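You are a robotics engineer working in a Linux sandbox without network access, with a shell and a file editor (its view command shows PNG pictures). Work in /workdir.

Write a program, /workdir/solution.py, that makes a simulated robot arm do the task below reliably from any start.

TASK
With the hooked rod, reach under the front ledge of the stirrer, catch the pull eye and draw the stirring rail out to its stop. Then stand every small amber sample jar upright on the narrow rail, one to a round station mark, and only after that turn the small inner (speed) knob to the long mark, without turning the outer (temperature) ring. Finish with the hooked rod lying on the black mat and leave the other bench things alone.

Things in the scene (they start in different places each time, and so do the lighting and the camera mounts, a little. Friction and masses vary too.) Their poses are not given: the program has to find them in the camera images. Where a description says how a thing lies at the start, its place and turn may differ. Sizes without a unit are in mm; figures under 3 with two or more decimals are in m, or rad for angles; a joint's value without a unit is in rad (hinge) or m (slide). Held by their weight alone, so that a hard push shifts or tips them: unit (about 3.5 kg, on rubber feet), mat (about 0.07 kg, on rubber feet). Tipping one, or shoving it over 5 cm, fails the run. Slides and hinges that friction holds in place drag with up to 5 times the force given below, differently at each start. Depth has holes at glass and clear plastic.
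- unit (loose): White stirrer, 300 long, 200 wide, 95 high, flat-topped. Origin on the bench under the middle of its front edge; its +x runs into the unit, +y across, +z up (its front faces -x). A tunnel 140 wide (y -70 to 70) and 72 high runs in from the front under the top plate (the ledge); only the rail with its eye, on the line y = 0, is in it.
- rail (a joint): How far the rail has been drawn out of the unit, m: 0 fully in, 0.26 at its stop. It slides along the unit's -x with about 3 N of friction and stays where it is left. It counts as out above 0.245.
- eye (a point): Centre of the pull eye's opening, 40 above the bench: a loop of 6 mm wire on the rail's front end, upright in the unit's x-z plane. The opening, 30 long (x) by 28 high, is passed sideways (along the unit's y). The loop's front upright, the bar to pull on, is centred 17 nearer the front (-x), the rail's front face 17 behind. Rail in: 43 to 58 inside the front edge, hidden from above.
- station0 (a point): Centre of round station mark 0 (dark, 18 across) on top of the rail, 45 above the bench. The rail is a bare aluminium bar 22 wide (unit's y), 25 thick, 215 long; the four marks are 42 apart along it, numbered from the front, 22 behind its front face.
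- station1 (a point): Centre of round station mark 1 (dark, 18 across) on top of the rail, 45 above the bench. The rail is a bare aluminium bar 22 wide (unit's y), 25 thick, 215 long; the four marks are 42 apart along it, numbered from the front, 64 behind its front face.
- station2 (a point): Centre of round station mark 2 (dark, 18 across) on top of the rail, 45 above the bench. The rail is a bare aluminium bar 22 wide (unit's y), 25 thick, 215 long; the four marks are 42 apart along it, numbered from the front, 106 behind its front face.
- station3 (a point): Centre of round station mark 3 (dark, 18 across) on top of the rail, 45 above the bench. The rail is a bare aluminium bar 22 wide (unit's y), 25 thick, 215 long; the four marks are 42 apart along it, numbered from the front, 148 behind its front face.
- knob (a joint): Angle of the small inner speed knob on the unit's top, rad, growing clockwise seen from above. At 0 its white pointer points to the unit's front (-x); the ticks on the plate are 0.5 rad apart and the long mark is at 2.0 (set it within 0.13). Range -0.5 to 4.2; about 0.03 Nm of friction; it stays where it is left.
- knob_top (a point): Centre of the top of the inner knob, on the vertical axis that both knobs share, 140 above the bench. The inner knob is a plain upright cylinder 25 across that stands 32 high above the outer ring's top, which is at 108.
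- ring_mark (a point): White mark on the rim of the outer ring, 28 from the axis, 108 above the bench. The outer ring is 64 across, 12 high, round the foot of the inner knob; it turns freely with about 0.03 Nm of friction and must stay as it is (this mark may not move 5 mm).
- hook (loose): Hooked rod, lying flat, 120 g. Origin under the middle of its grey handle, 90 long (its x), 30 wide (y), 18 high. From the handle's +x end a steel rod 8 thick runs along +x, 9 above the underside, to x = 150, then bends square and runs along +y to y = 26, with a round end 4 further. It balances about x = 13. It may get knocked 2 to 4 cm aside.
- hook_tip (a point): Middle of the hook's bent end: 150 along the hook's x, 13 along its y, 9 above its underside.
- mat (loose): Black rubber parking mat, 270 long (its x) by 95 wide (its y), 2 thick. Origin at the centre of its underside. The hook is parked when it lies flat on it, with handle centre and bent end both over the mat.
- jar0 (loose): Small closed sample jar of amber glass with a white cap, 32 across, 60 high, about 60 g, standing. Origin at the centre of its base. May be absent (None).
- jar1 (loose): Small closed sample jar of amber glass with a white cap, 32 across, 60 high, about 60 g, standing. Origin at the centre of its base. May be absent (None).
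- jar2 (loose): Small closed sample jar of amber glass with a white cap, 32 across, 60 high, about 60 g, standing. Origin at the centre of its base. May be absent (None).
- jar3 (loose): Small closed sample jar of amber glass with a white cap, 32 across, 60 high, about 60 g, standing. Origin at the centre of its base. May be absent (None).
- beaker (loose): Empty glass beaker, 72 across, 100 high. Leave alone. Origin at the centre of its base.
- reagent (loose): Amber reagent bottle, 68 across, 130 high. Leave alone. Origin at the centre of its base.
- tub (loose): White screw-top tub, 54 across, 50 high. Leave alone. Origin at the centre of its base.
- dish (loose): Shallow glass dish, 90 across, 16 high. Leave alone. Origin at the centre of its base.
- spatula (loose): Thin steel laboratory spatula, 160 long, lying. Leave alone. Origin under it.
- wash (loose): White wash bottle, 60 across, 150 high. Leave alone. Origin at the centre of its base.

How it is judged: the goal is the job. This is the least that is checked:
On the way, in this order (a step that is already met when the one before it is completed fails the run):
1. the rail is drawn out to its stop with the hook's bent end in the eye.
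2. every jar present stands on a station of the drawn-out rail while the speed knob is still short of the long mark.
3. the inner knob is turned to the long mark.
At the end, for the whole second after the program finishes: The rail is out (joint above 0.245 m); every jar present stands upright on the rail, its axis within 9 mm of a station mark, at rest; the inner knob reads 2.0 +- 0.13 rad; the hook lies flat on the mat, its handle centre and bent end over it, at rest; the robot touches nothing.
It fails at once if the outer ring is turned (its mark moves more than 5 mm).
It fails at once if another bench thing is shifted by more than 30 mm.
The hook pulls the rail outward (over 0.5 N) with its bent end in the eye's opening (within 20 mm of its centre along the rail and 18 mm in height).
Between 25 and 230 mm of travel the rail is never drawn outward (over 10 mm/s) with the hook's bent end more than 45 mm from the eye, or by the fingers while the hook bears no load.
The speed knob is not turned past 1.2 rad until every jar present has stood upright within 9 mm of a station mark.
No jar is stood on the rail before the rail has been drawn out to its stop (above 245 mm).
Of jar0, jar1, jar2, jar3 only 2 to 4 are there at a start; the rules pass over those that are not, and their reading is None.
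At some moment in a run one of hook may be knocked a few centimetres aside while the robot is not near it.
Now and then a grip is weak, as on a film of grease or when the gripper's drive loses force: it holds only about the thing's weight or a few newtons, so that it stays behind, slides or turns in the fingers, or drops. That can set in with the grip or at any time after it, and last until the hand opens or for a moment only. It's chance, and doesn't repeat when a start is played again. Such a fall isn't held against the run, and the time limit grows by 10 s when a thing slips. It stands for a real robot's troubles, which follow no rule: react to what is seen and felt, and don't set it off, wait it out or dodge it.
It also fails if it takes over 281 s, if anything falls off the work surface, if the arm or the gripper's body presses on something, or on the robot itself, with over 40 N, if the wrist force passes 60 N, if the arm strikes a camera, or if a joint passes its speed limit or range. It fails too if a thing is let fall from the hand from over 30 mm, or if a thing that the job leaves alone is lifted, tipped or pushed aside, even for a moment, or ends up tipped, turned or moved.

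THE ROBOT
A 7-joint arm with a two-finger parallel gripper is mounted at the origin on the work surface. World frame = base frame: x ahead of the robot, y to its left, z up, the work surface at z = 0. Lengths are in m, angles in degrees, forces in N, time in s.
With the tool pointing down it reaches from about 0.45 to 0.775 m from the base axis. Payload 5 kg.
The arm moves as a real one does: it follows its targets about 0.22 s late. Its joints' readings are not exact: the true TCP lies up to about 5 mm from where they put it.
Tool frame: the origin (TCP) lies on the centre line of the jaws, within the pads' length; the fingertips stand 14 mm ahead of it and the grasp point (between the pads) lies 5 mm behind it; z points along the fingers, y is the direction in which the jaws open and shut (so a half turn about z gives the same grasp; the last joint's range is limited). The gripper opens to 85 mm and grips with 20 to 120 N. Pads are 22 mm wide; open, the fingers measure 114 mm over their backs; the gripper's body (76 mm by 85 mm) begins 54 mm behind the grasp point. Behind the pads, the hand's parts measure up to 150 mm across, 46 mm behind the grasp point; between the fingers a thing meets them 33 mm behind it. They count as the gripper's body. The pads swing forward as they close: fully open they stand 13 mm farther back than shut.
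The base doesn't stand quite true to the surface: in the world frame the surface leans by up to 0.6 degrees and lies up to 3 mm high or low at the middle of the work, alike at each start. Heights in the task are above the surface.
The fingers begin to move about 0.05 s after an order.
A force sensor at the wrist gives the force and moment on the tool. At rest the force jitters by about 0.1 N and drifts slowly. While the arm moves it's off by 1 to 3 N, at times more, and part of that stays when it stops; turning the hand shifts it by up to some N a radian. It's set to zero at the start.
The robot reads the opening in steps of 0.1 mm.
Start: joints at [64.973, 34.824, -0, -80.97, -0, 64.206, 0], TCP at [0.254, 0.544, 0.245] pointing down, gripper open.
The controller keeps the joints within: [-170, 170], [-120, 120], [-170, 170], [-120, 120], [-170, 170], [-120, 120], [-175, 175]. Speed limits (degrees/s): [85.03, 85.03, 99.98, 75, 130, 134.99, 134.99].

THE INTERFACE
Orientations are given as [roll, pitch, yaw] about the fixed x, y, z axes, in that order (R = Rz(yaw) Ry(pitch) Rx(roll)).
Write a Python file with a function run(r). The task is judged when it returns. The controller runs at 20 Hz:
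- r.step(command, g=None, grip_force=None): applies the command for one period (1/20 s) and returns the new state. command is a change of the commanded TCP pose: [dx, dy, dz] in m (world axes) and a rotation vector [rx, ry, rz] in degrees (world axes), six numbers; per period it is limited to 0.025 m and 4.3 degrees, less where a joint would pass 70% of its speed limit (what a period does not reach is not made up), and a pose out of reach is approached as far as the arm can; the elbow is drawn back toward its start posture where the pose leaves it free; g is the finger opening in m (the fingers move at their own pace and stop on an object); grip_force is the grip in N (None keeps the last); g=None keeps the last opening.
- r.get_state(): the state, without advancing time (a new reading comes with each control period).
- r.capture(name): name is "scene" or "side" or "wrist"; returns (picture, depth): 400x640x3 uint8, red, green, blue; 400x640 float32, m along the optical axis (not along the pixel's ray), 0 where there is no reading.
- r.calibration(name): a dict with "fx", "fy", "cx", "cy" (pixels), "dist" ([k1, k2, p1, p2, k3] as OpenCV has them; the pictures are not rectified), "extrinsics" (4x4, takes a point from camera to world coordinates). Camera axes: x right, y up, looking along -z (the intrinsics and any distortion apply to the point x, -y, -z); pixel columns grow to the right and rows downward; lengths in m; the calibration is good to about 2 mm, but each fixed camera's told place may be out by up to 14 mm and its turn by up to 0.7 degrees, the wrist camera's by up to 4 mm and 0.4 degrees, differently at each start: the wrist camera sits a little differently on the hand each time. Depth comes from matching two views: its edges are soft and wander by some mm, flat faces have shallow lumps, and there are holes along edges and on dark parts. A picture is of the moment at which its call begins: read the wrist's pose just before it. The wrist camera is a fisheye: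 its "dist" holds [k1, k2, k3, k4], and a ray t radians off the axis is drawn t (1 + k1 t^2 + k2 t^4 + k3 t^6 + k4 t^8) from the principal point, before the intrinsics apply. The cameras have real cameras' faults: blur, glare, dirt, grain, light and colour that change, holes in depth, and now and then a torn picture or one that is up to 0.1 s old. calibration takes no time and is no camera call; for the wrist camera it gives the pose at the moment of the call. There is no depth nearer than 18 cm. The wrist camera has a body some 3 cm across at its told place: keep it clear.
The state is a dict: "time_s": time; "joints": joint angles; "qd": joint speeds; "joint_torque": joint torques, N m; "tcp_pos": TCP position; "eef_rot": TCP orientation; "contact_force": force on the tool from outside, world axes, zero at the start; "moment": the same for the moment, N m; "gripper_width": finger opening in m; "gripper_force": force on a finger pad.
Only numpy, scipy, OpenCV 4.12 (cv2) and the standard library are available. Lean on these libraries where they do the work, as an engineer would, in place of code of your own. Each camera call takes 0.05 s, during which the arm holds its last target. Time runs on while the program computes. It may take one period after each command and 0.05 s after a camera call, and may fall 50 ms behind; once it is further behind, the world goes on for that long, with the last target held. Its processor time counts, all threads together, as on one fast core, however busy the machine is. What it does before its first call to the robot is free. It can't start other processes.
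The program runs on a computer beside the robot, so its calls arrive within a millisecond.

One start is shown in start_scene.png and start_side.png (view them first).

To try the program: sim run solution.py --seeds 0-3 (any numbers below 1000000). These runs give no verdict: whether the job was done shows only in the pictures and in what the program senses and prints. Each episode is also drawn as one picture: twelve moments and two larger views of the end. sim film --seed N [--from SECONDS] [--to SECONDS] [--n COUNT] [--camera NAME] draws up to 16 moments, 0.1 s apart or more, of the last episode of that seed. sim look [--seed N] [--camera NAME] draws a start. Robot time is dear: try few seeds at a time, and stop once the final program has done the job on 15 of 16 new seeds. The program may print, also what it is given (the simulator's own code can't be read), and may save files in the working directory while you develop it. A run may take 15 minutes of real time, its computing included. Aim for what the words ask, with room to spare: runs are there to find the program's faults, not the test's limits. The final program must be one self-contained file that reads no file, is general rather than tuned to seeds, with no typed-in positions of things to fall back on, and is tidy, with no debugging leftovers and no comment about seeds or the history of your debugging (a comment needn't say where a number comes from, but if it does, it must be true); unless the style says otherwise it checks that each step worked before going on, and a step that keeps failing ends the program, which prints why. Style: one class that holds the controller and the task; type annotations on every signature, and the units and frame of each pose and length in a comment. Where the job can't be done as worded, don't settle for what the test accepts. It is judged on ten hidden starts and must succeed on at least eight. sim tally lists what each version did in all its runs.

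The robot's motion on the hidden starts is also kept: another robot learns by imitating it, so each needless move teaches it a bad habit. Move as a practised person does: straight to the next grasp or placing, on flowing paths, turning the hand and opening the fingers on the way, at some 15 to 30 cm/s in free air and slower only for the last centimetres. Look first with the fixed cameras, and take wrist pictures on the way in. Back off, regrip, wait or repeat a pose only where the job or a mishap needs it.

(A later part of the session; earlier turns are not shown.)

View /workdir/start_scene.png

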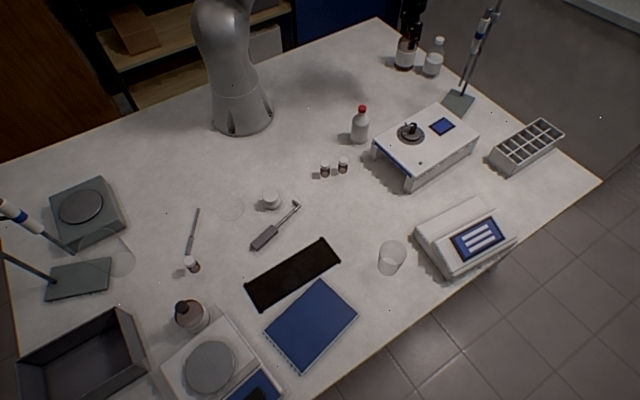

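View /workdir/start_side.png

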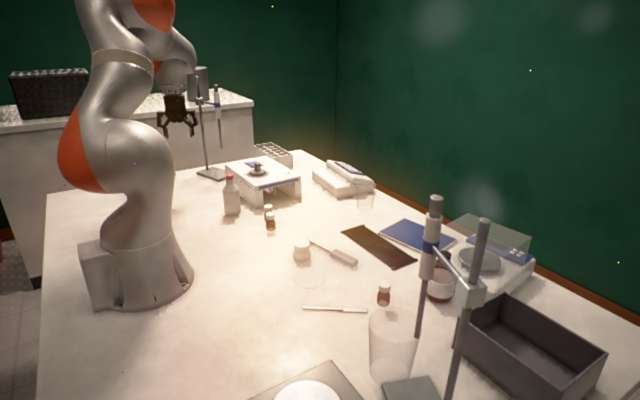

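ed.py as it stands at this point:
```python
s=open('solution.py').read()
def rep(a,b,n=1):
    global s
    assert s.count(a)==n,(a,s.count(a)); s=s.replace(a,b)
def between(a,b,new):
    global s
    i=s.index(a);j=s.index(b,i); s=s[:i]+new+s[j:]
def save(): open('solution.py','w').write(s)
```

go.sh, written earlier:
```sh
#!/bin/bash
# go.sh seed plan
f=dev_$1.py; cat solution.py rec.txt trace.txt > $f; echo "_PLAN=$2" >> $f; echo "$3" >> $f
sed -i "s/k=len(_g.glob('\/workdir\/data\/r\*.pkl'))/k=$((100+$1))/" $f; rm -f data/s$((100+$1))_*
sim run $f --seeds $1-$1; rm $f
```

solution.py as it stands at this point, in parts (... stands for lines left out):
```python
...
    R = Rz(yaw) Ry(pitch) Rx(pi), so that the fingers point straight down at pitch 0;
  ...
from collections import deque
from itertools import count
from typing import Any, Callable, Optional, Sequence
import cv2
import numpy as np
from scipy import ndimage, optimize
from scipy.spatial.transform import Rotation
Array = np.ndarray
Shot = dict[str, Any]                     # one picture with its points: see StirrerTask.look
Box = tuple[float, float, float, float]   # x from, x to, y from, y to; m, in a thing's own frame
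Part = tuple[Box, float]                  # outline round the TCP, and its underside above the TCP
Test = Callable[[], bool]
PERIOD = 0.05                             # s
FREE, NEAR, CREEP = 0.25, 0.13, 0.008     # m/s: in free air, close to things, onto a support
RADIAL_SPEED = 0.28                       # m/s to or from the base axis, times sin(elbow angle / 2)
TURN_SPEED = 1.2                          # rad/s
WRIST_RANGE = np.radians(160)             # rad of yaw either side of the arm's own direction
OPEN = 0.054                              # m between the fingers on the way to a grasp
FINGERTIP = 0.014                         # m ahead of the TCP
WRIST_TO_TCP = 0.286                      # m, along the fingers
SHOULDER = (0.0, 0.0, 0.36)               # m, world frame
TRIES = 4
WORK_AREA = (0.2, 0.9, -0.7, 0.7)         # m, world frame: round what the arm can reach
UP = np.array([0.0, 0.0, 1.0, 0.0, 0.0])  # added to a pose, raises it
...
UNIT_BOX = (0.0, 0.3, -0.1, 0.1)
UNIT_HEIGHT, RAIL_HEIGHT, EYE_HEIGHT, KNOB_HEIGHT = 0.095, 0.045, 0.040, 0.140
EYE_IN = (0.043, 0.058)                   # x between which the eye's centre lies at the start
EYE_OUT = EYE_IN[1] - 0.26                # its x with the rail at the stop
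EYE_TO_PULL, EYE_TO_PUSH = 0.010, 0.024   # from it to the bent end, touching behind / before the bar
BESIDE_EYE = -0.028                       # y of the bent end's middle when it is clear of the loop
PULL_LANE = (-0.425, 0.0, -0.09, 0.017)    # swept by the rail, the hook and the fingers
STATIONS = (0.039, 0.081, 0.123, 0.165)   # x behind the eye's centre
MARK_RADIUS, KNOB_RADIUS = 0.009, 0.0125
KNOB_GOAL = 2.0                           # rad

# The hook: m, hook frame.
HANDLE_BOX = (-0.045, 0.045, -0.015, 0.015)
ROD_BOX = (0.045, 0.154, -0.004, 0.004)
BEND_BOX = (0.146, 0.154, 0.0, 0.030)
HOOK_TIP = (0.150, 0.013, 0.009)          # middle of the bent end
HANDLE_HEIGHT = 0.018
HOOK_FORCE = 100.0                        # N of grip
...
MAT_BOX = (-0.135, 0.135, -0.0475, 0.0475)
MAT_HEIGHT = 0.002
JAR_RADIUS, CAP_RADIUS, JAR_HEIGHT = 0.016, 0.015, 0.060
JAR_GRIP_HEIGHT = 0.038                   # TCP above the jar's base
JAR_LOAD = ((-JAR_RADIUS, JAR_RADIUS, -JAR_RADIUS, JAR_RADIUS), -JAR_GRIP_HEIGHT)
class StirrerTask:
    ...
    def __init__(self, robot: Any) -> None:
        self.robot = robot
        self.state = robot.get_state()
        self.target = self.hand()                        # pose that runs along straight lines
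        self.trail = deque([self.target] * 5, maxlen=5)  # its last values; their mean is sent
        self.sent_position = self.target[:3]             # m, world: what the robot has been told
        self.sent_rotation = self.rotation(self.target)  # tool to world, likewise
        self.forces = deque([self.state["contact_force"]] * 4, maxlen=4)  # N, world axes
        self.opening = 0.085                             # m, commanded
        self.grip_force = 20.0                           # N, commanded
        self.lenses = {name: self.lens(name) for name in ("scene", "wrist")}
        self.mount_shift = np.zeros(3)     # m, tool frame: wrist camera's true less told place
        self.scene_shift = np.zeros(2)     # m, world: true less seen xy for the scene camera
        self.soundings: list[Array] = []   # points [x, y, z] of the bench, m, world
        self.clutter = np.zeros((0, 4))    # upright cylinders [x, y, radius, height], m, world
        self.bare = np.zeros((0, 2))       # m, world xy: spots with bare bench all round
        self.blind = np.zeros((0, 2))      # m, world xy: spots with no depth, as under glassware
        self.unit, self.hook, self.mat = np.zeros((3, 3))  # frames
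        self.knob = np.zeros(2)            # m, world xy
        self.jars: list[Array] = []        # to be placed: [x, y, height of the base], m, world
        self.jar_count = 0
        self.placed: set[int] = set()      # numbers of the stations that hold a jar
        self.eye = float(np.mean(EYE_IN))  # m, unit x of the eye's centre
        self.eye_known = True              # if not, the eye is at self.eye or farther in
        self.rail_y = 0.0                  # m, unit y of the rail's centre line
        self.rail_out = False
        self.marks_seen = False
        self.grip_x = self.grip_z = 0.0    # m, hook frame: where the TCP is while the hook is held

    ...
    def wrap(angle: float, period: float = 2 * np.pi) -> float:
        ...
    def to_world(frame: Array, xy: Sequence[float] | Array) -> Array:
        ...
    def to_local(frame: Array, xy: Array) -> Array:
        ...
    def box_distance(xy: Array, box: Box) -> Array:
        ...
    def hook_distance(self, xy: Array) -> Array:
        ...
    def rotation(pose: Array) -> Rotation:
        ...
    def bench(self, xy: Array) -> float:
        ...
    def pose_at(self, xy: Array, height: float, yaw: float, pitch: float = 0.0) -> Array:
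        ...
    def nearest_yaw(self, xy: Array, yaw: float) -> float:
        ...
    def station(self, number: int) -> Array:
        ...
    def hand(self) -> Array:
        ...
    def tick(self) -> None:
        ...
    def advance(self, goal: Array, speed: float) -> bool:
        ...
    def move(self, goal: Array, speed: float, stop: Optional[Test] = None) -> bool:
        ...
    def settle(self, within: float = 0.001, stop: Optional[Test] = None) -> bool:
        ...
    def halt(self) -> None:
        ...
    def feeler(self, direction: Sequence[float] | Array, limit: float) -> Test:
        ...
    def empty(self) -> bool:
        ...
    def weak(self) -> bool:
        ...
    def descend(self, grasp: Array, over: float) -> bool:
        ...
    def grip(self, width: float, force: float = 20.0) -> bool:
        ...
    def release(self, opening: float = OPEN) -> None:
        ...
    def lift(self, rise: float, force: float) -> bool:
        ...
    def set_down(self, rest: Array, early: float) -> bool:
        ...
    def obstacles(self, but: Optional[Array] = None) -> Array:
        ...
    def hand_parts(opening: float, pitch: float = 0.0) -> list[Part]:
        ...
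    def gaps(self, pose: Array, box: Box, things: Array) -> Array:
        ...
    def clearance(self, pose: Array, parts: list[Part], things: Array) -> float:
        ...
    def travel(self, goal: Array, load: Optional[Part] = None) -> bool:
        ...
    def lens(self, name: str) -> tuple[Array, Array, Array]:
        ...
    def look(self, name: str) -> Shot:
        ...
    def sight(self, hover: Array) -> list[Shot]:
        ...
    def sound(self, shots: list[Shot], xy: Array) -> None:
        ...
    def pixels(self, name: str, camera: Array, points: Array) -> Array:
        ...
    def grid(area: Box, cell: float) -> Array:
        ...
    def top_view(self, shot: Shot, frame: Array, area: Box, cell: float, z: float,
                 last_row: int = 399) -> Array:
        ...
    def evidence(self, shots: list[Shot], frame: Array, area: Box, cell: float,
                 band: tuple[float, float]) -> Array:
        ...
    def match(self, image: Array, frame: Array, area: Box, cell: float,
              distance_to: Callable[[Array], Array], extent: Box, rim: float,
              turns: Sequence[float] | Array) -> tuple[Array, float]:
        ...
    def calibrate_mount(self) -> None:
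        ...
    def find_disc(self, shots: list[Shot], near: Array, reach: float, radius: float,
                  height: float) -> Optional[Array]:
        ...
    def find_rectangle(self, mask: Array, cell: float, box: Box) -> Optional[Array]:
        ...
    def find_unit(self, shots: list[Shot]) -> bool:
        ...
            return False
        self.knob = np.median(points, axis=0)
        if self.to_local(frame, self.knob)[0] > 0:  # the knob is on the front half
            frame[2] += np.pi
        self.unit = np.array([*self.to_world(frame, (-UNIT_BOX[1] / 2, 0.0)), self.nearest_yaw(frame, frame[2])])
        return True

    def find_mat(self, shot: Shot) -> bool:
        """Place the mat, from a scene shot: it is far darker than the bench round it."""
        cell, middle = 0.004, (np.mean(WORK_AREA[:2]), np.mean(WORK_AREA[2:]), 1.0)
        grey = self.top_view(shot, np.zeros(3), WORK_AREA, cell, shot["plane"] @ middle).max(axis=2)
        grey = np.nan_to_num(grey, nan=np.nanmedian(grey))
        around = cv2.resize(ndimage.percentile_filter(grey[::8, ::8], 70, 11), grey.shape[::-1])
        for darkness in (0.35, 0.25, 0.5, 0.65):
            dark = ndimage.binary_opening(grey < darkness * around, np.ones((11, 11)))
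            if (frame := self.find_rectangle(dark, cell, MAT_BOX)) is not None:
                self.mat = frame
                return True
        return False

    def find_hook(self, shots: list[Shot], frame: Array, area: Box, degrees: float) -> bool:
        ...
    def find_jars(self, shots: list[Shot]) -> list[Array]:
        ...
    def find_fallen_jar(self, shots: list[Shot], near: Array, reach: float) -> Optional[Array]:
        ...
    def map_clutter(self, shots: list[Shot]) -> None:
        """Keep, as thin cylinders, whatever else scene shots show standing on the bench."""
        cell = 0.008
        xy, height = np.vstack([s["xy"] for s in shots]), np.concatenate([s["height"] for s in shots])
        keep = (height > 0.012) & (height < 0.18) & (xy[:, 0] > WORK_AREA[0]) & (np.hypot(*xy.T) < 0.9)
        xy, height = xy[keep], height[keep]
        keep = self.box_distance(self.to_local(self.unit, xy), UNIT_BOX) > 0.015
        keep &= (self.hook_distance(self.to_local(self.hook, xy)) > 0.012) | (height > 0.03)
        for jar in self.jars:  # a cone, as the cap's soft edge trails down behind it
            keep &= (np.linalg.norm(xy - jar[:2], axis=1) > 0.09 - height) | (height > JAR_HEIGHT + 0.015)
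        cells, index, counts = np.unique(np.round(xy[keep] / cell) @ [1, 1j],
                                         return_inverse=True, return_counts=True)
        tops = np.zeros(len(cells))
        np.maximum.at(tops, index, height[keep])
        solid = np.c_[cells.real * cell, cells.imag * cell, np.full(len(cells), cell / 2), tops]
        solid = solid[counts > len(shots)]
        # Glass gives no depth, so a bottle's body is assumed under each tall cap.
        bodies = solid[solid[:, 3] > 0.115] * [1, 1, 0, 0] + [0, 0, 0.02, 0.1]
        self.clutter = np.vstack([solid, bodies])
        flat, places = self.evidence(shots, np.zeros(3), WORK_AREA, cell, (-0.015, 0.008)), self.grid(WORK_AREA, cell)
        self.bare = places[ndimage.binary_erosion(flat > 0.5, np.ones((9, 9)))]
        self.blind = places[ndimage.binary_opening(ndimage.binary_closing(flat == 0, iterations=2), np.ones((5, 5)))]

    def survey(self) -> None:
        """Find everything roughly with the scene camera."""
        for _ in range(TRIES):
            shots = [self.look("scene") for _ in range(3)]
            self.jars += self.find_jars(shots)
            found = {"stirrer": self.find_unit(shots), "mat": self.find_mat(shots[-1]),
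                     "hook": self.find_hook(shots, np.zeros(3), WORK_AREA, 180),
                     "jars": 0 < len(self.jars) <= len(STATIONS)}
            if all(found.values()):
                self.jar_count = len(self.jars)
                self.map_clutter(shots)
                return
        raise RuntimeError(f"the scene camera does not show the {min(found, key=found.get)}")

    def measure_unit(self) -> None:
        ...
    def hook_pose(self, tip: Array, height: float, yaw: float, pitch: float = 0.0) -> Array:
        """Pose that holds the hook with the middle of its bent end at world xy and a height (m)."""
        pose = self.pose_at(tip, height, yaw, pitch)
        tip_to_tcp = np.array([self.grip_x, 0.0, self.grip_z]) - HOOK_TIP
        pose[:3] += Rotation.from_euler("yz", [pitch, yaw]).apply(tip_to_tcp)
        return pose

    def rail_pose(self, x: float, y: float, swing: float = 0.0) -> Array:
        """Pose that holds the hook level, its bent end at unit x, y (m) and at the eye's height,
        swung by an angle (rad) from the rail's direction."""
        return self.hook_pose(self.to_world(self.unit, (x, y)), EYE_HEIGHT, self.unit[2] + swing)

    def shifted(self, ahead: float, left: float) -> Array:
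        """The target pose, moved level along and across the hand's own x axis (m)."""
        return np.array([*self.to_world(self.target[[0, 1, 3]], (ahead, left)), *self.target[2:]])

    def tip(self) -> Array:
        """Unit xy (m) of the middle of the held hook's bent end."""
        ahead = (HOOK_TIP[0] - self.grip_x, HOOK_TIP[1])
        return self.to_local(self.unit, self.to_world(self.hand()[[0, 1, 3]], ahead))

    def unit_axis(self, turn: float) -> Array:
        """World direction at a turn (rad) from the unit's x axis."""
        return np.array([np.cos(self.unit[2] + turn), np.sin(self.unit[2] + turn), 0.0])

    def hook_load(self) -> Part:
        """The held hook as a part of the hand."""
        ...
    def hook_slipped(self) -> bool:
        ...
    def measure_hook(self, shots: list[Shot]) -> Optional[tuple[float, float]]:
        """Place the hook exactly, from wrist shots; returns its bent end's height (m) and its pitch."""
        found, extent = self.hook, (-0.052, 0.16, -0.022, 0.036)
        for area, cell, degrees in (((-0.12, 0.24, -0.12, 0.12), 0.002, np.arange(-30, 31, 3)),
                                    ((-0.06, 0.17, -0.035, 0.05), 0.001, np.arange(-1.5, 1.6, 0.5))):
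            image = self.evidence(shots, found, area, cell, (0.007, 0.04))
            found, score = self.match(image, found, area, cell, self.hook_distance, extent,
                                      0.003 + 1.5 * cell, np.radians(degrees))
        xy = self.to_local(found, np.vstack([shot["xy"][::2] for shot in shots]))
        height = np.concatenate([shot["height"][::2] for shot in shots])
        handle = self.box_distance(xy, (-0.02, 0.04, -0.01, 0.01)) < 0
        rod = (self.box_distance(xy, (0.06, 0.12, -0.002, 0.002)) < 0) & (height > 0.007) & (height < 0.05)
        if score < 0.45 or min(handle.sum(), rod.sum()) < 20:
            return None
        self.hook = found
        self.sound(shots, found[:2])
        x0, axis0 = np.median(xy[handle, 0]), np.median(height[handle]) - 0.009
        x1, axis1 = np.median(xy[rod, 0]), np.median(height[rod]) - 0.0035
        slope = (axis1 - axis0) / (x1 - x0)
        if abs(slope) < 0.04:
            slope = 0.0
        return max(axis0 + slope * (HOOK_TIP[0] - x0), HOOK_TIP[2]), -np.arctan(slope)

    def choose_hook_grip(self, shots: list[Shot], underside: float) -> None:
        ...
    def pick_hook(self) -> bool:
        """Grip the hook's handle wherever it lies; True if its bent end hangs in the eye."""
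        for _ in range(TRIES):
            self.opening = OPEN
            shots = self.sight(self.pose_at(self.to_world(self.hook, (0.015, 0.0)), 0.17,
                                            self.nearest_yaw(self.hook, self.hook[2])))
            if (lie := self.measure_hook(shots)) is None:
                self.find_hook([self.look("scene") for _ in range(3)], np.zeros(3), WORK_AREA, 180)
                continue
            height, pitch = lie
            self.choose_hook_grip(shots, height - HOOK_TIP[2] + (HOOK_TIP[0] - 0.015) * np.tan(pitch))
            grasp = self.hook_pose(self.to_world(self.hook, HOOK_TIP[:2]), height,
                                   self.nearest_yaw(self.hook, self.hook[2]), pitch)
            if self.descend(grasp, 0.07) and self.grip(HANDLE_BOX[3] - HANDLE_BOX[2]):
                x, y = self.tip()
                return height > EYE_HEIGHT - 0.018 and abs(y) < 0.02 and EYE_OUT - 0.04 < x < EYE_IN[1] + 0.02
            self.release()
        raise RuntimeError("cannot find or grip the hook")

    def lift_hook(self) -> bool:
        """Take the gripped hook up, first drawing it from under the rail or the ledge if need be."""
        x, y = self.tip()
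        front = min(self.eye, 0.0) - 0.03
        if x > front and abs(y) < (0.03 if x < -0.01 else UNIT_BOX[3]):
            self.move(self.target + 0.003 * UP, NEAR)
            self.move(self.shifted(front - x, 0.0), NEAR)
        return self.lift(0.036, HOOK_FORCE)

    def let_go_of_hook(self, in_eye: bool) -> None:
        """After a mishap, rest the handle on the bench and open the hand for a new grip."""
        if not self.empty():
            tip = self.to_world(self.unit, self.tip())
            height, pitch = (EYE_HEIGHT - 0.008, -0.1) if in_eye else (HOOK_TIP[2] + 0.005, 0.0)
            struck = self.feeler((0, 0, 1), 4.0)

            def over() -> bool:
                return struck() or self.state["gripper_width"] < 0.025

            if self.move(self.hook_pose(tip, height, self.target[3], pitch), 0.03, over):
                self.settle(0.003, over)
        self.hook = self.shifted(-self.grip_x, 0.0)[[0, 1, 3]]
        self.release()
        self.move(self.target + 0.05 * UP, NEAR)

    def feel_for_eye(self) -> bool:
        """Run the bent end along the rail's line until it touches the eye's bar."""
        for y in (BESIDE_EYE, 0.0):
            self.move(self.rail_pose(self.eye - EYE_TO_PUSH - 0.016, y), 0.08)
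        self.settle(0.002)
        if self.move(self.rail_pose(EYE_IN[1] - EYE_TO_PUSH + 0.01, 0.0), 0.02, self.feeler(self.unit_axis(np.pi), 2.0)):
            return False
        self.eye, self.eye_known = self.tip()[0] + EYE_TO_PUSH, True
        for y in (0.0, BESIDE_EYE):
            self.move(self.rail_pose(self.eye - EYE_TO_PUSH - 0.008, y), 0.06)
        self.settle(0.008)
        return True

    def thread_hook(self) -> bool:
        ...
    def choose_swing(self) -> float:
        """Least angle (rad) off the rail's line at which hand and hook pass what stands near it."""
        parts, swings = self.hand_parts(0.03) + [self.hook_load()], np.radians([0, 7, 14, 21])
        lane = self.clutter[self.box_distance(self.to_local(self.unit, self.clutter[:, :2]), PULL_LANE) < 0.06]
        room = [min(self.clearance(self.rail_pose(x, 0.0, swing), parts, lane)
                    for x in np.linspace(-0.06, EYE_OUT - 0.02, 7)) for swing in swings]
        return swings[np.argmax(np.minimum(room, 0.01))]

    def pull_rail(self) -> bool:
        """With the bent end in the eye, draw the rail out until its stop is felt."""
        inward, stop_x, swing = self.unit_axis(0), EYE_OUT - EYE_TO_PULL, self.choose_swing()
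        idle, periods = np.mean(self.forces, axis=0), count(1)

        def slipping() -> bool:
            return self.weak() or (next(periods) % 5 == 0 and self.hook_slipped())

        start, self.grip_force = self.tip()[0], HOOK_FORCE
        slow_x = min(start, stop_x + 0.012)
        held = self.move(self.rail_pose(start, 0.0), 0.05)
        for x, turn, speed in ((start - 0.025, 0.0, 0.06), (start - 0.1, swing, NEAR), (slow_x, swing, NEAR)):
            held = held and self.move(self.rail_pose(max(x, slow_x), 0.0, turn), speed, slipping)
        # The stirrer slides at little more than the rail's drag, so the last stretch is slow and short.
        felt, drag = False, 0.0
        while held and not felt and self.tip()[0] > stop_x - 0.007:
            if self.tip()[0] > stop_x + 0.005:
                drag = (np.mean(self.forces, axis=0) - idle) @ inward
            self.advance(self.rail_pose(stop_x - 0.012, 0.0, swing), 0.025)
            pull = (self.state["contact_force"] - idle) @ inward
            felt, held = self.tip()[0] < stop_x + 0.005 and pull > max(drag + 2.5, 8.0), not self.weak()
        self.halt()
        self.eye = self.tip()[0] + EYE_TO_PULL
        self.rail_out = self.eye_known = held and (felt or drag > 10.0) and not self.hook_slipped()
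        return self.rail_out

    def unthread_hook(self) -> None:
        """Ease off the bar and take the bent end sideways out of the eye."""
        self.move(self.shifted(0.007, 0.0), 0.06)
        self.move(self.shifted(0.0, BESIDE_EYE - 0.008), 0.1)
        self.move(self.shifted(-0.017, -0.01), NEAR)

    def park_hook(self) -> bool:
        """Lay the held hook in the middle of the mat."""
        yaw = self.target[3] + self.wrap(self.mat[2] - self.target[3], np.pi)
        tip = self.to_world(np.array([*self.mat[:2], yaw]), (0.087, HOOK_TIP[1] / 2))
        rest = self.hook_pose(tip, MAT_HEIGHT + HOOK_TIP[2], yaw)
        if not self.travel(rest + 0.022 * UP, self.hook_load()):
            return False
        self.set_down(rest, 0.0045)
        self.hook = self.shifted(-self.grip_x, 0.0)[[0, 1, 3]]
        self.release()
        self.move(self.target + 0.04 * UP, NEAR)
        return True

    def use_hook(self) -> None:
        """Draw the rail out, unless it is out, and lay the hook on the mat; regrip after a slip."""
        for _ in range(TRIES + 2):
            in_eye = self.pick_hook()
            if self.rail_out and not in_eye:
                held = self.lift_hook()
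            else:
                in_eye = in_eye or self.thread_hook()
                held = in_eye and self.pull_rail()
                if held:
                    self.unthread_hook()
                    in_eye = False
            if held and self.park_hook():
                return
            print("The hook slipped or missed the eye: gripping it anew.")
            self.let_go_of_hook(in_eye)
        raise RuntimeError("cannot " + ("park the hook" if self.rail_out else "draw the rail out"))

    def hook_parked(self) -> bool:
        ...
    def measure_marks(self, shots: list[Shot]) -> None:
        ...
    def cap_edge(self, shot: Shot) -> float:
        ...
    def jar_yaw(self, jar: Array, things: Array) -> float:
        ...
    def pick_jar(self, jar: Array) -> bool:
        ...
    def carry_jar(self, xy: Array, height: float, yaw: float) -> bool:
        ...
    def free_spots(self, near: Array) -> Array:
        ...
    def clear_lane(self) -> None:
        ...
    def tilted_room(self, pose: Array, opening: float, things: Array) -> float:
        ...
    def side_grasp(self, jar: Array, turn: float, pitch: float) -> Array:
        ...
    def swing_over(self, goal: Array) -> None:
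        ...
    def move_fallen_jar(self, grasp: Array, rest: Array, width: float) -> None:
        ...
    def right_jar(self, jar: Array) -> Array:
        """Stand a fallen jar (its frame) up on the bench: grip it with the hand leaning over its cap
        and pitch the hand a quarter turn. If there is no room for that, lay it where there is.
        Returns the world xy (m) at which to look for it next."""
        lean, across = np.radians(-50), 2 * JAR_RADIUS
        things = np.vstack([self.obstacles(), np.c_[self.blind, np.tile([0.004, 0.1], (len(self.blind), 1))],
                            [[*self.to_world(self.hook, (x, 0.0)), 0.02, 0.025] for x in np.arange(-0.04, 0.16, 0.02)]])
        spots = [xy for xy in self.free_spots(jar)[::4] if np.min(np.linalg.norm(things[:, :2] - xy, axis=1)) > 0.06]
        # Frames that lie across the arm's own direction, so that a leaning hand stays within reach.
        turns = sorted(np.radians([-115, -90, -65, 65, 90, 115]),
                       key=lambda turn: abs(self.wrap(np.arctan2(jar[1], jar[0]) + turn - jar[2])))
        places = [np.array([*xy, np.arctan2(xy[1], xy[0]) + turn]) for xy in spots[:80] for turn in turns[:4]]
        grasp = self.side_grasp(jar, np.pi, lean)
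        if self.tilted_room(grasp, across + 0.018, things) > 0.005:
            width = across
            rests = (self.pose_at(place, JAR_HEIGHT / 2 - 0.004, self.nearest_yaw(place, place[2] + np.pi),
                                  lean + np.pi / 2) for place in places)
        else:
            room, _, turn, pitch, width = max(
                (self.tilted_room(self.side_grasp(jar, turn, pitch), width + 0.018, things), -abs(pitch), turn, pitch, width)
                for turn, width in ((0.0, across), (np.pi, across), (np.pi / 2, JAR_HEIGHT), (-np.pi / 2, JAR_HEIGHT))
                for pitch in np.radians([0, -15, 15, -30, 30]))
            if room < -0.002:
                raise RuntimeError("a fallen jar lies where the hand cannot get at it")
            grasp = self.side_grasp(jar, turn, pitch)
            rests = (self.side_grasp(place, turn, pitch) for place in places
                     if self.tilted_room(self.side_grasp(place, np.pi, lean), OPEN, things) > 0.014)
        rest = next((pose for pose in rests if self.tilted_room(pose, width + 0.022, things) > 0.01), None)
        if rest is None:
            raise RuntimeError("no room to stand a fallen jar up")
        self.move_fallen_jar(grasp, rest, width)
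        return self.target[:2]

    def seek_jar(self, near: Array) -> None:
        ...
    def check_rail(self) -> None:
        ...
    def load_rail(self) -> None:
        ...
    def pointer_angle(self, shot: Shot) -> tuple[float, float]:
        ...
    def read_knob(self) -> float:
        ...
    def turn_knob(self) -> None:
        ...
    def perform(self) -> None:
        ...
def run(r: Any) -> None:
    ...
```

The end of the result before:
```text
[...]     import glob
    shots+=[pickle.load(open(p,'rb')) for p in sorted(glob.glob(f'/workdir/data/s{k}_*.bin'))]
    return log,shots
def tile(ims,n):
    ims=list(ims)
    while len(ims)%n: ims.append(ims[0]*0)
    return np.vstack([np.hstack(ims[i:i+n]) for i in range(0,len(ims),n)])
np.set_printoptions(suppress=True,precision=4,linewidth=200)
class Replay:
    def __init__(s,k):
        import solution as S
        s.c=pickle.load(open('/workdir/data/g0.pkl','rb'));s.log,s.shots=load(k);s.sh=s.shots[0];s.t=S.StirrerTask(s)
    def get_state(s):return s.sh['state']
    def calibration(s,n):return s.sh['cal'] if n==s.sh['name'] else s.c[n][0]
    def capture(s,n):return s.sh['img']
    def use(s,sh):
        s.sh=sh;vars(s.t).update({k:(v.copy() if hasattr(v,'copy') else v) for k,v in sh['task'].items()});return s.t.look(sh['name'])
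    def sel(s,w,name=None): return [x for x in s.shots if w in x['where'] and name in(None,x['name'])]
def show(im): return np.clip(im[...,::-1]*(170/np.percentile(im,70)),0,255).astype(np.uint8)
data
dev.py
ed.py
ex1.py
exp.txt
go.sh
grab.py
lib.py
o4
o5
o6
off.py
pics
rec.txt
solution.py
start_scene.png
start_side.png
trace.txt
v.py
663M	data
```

```bash
cd /workdir && rm -f data/s*_*.bin data/r*.pkl && cp solution.py v_before.txt && cat > e1.py <<'EOF'
from ed import *
rep('''    def rail_pose(self, x: float, y: float, swing: float = 0.0) -> Array:
        """Pose that holds the hook level, its bent end at unit x, y (m) and at the eye's height,
        swung by an angle (rad) from the rail's direction."""
        return self.hook_pose(self.to_world(self.unit, (x, y)), EYE_HEIGHT, self.unit[2] + swing)
''','''    def rail_pose(self, x: float, y: float, swing: float = 0.0, dip: float = 0.0) -> Array:
        """Pose that holds the hook level, its bent end at unit x, y (m) and at the eye's height;
        or swung by an angle (rad) from the rail's direction, or with that end dipped (m)."""
        return self.hook_pose(self.to_world(self.unit, (x, y)), EYE_HEIGHT - dip, self.unit[2] + swing,
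                              dip / (HOOK_TIP[0] - self.grip_x))
''')
between('    def tip(self)','    def unit_axis','''    def tip(self, pose: Array) -> Array:
        """Unit xy (m) of the middle of the held hook's bent end, with the hand at a pose."""
        tcp_to_tip = HOOK_TIP - np.array([self.grip_x, 0.0, self.grip_z])
        return self.to_local(self.unit, (pose[:3] + Rotation.from_euler("yz", pose[[4, 3]]).apply(tcp_to_tip))[:2])

''')
between('    def pull_rail','    def park_hook','''    def follow_unit(self) -> bool:
        """Whether the scene camera shows that the stirrer has slid; if so, its frame is put right."""
        cell, reach = 0.001, 0.03
        view = self.plate_view(self.look("scene"), reach)
        _, score, _, at = cv2.minMaxLoc(cv2.matchTemplate(view, self.plate, cv2.TM_CCOEFF_NORMED))
        shift = cell * np.array(at) - reach
        if score < 0.8 or np.linalg.norm(shift) < 0.003:
            return False
        self.unit[:2] += shift
        self.knob += shift
        self.unit_slid += np.linalg.norm(shift)
        if self.unit_slid > 0.04:
            raise RuntimeError("the stirrer slides before its rail does")
        return True

    def pull_rail(self) -> bool:
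        """With the bent end in the eye, draw the rail out until its stop is felt.

        The stirrer slides at little more than a stiff rail's drag. So such a rail is drawn more
        slowly, with the hook bearing down on the eye, and the last stretch is always slow."""
        inward, stop_x, swing = self.unit_axis(0), EYE_OUT - EYE_TO_PULL, self.choose_swing()
        idle, self.grip_force = np.mean(self.forces, axis=0), HOOK_FORCE
        start = self.tip(self.target)[0]
        if abs(self.target[4]) > 0.02:  # gripped where it hung in the eye: level it clear of the bar
            self.move(self.rail_pose(start + 0.005, 0.0), 0.05)
        drag, dip, felt, held = 0.0, 0.0, False, True
        for period in count(1):
            x = self.tip(self.target)[0]
            speed = 0.025 if x < stop_x + 0.014 else 0.06 if x > start - 0.025 else 0.08 if dip else NEAR
            turn = swing * np.clip((start - 0.025 - x) / 0.075, 0, 1)
            self.advance(self.rail_pose(x - speed * PERIOD, 0.0, turn, dip), FREE)
            x, pull = self.tip(self.hand())[0], (self.state["contact_force"] - idle) @ inward
            held = not self.weak()
            if x > stop_x + 0.005:
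                drag = (np.mean(self.forces, axis=0) - idle) @ inward
                dip = max(dip, 0.012 * (drag > STIFF_DRAG))
                if period % 5 == 0:
                    held = held and not self.hook_slipped()
                elif period % 10 == 3 and dip and self.follow_unit():
                    dip = min(dip + 0.002, 0.018)
            else:
                felt = pull > max(drag + 2.5, 8.0)
            if felt or not held or x < stop_x - 0.007:
                break
        self.halt()
        if dip:
            self.follow_unit()
        self.eye = self.tip(self.hand())[0] + EYE_TO_PULL
        self.rail_out = self.eye_known = (held and (felt or dip > 0) and self.eye < EYE_OUT + 0.01
                                          and not self.hook_slipped())
        return self.rail_out

    def unthread_hook(self) -> bool:
        """Ease off the bar and take the bent end sideways out of the eye. False if it catches."""
        self.move(self.rail_pose(self.eye - EYE_TO_PULL + 0.007, 0.0, self.target[3] - self.unit[2]), 0.06)
        caught = self.feeler(self.unit_axis(np.pi / 2), 8.0)
        return (self.move(self.shifted(0.0, BESIDE_EYE - 0.008), 0.1, caught)
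                and self.move(self.shifted(-0.017, -0.01), NEAR, caught))

''')
rep('''                held = in_eye and self.pull_rail()
                if held:
                    self.unthread_hook()
                    in_eye = False
''','''                held = in_eye and self.pull_rail() and self.unthread_hook()
                in_eye = in_eye and not held
''')
import ed
rep('x, y = self.tip()','x, y = self.tip(self.target)',2)
rep('self.to_world(self.unit, self.tip())','self.to_world(self.unit, self.tip(self.target))')
rep('self.tip()[0] + EYE_TO_PUSH','self.tip(self.hand())[0] + EYE_TO_PUSH')
rep('''KNOB_GOAL = 2.0                           # rad
''','''KNOB_GOAL = 2.0                           # rad
STIFF_DRAG = 9.0                          # N on the rail
''')
rep('''        self.knob = np.zeros(2)            # m, world xy
''','''        self.knob = np.zeros(2)            # m, world xy
        self.plate = np.zeros((0, 0))      # how the stirrer's top looked at first: see plate_view
        self.unit_slid = 0.0               # m that the stirrer has slid since
''')
rep('''    def find_mat(self''','''    def plate_view(self, shot: Shot, margin: float) -> Array:
        """Grey picture, 1 mm a pixel, of the stirrer's top round the knob and a margin (m) more."""
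        view = self.top_view(shot, np.array([*self.knob, 0.0]), (-0.06 - margin, 0.06 + margin) * 2, 0.001,
                             UNIT_HEIGHT)
        return np.nan_to_num(view.mean(axis=2))

    def find_mat(self''')
rep('''                self.jar_count = len(self.jars)
                self.map''','''                self.jar_count, self.plate = len(self.jars), self.plate_view(shots[-1], 0.0)
                self.map''')
rep('''        self.bare = places[''','''        for xy in (*self.jars, *self.to_world(self.hook, [(x, 0.0) for x in np.arange(-0.03, 0.16, 0.015)])):
            flat[np.linalg.norm(places - xy[:2], axis=-1) < 0.035] = 1.0  # bare once these are taken away
        self.bare = places[''')
rep('for xy in spots[:80] for turn','for xy in spots for turn')
rep('((-0.12, 0.24, -0.12, 0.12), 0.002, np.arange(-30, 31, 3))','((-0.16, 0.24, -0.12, 0.12), 0.002, np.arange(-30, 31, 3))')
rep('''            if (lie := self.measure_hook(shots)) is None:
                self.find_hook([self.look("scene") for _ in range(3)], np.zeros(3), WORK_AREA, 180)
                continue
''','''            expected = self.hook
            if (lie := self.measure_hook(shots)) is None:
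                self.find_hook([self.look("scene") for _ in range(3)], np.zeros(3), WORK_AREA, 180)
                continue
            if self.to_local(expected, self.hook[:2])[0] < -0.045:  # its handle was behind the fingers
                continue
''')
save()
EOF
python3 e1.py && cat >> trace.txt <<'EOF'
def _fu(t,a,x,p):
    return (x,'%.1f'%(t.unit_slid*1e3),(t.state['contact_force']).round(1))
_wrap('follow_unit',_fu)
_wrap('unthread_hook',lambda t,a,x,p:None if x else x)
EOF
(./go.sh 9 "[('pull_rail',25,'grease')]" > o4 2>&1 &  ./go.sh 8 "[]" > o5 2>&1 & wait); cat o4 o5; sim tally | tail -8
```

```text
seed 9: ran (67.18 s, 0.12 s of it while the program computed)
  peaks (forces smoothed over 0.04 s; joint_speed as a share of its limit): {'wrist_N': 24.59, 'joint_speed': 0.55}
  printed:
    saving 109
    [0.3] survey (3, array([ 0.8885, -2.2779,  0.3581]))
    [4.6] measure_hook (array([ 0.009, -0.   ]), array([ 0.5133, -0.166 ,  1.8064]))
    [10.8] follow_unit (False, '0.0', array([-2.9, 12.7, -2.3]))
    [11.4] follow_unit (False, '0.0', array([-2.7, 12.4,  0.9]))
    [11.5] INJECT grease pull_rail [0.6169 0.1198 0.0507]
    [11.9] hook_slipped True
    [12.0] follow_unit (False, '0.0', array([-0.7,  1.7, -1.2]))
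    [12.0] pull_rail (False, 'eye -38.4', 'drag 2.8', 'peak 4.7')
    [12.0] The hook slipped or missed the eye: gripping it anew.
    [14.7] measure_hook (array([ 0.0299, -0.1082]), array([0.6206, 0.1062, 1.7836]))
    [18.1] follow_unit (False, '0.0', array([-2.9, 12.7, -1.7]))
    [18.7] follow_unit (False, '0.0', array([-3.1, 12.9,  0.7]))
    [19.4] follow_unit (False, '0.0', array([-3.5, 12.9,  0.8]))
    [20.0] follow_unit (False, '0.0', array([-4. , 13. ,  0.6]))
    [20.7] follow_unit (False, '0.0', array([-3.9, 12.5,  0.2]))
    [21.9] follow_unit (True, '4.5', array([-2.7, 13.3,  1. ]))
    [21.9] pull_rail (True, 'eye -206.3', 'drag 12.6', 'peak 14.1')
    [24.7] set_down (True, 'dz 1.6 doubt 4.5 F 15')
    [27.3] find_disc ('0.060', array([-1.,  1.]))
    [27.4] measure_marks (True, array([3. , 0.5]))
    [29.1] The grip gave way: gripping anew.
    [31.0] measure_marks (True, array([ 0.25, -0.5 ]))
    [32.2] set_down (True, 'dz 0.6 doubt 2.5 F 9')
    [35.1] find_disc ('0.060', array([-2.,  2.]))
    [40.4] set_down (True, 'dz 0.3 doubt 2.5 F 11')
    [43.5] find_disc ('0.060', array([-1.,  0.]))
    [48.9] set_down (True, 'dz 0.3 doubt 2.5 F 10')
    [50.6] find_disc ('0.105', array([0., 0.]))
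    [50.7] find_disc ('0.105', array([0., 0.]))
    [50.7] find_disc ('0.105', array([0., 0.]))
    [52.1] find_disc ('0.140', array([-6., -2.]))
    [53.3] read_knob 0.54
    [55.8] read_knob 2.018
    [56.6] hook_parked (False, array([-96.2606,  35.532 ,  49.2031,  74.3818]))
    [56.6] The hook is not well on the mat: parking it again.
    [59.7] measure_hook (array([ 0.0108, -0.    ]), array([ 0.6127, -0.2689,  1.7715]))
    [61.7] The grip gave way: gripping anew.
    [64.5] set_down (True, 'dz 0.6 doubt 4.5 F 21')
    [65.9] hook_parked (True, array([-63.0206,  -6.4813,  86.9794,   6.5187]))
seed 9 drawn, picture: /workdir/pics/film_39_9.png
1 run
seed 8: ran (56.47 s, 0.12 s of it while the program computed)
  peaks (forces smoothed over 0.04 s; joint_speed as a share of its limit): {'wrist_N': 20.07, 'joint_speed': 0.56}
  printed:
    saving 108
    [0.3] survey (3, array([1.9028, 0.7513, 0.2919]))
    [4.9] measure_hook (array([ 0.009, -0.   ]), array([ 0.5394, -0.2394,  1.5184]))
    [11.6] follow_unit (False, '0.0', array([-0.7, 13. ,  1.8]))
    [12.3] follow_unit (False, '0.0', array([-0.8, 13.3,  2. ]))
    [12.9] follow_unit (False, '0.0', array([ 0.1, 12.5,  2.2]))
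    [13.6] follow_unit (False, '0.0', array([ 0.5, 12.3,  2.6]))
    [14.2] follow_unit (False, '0.0', array([ 0.5, 13.1,  2.4]))
    [14.9] follow_unit (False, '0.0', array([ 1.3, 12.5,  2.1]))
    [15.5] follow_unit (False, '0.0', array([-1.1, 15.1,  2.4]))
    [15.6] pull_rail (True, 'eye -206.7', 'drag 12.6', 'peak 15.8')
    [18.3] set_down (True, 'dz 1.6 doubt 4.5 F 17')
    [21.0] find_disc ('0.060', array([3., 4.]))
    [21.1] measure_marks (True, array([ 2.5, -1.5]))
    [24.0] measure_marks (True, array([-0.5,  0.5]))
    [25.2] set_down (True, 'dz 0.7 doubt 2.5 F 11')
    [26.8] find_disc ('0.060', array([ 2., -0.]))
    [30.8] set_down (True, 'dz 0.8 doubt 2.5 F 15')
    [33.9] find_disc ('0.060', array([3., 2.]))
    [38.9] set_down (True, 'dz 3.3 doubt 2.5 F 13')
    [40.7] find_disc ('0.105', array([0., 0.]))
    [40.8] find_disc ('0.105', array([-0., -1.]))
    [40.8] find_disc ('0.105', array([0., 0.]))
    [42.1] find_disc ('0.140', array([-4., -0.]))
    [43.3] read_knob 0.06
    [46.2] read_knob 1.98
    [47.0] hook_parked (False, array([-20.7727, -35.9263, 129.7895, -36.0491]))
    [47.0] The hook is not well on the mat: parking it again.
    [50.0] measure_hook (array([ 0.011, -0.   ]), array([ 0.6406, -0.2183,  1.4157]))
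    [53.8] set_down (True, 'dz 0.0 doubt 4.5 F 18')
    [55.2] hook_parked (True, array([-66.9777, -10.4568,  83.0223,   2.5432]))
seed 8 drawn, picture: /workdir/pics/film_40_8.png
1 run
version 12, dev_4.py: 1 runs, on seeds 4; peak wrist force 24 N, highest fall 19 mm, largest shift of a thing to be left alone 2 mm
version 13, dev_11.py: 1 runs, on seeds 11; peak wrist force 27 N, highest fall 42 mm, largest shift of a thing to be left alone 2 mm
version 14, dev_9.py: 1 runs, on seeds 9; peak wrist force 55 N, highest fall 47 mm, largest shift of a thing to be left alone 77 mm
version 15, dev_5.py: 1 runs, on seeds 5; peak wrist force 23 N, highest fall 45 mm, largest shift of a thing to be left alone 2 mm
version 16, dev_9.py: 1 runs, on seeds 9; peak wrist force 62 N, highest fall 0 mm, largest shift of a thing to be left alone 10 mm
version 17, dev_8.py: 1 runs, on seeds 8; peak wrist force 20 N, highest fall 0 mm, largest shift of a thing to be left alone 3 mm
version 18, dev_9.py: 1 runs, on seeds 9; peak wrist force 25 N, highest fall 0 mm, largest shift of a thing to be left alone 6 mm
The program as it stands hasn't run.
```

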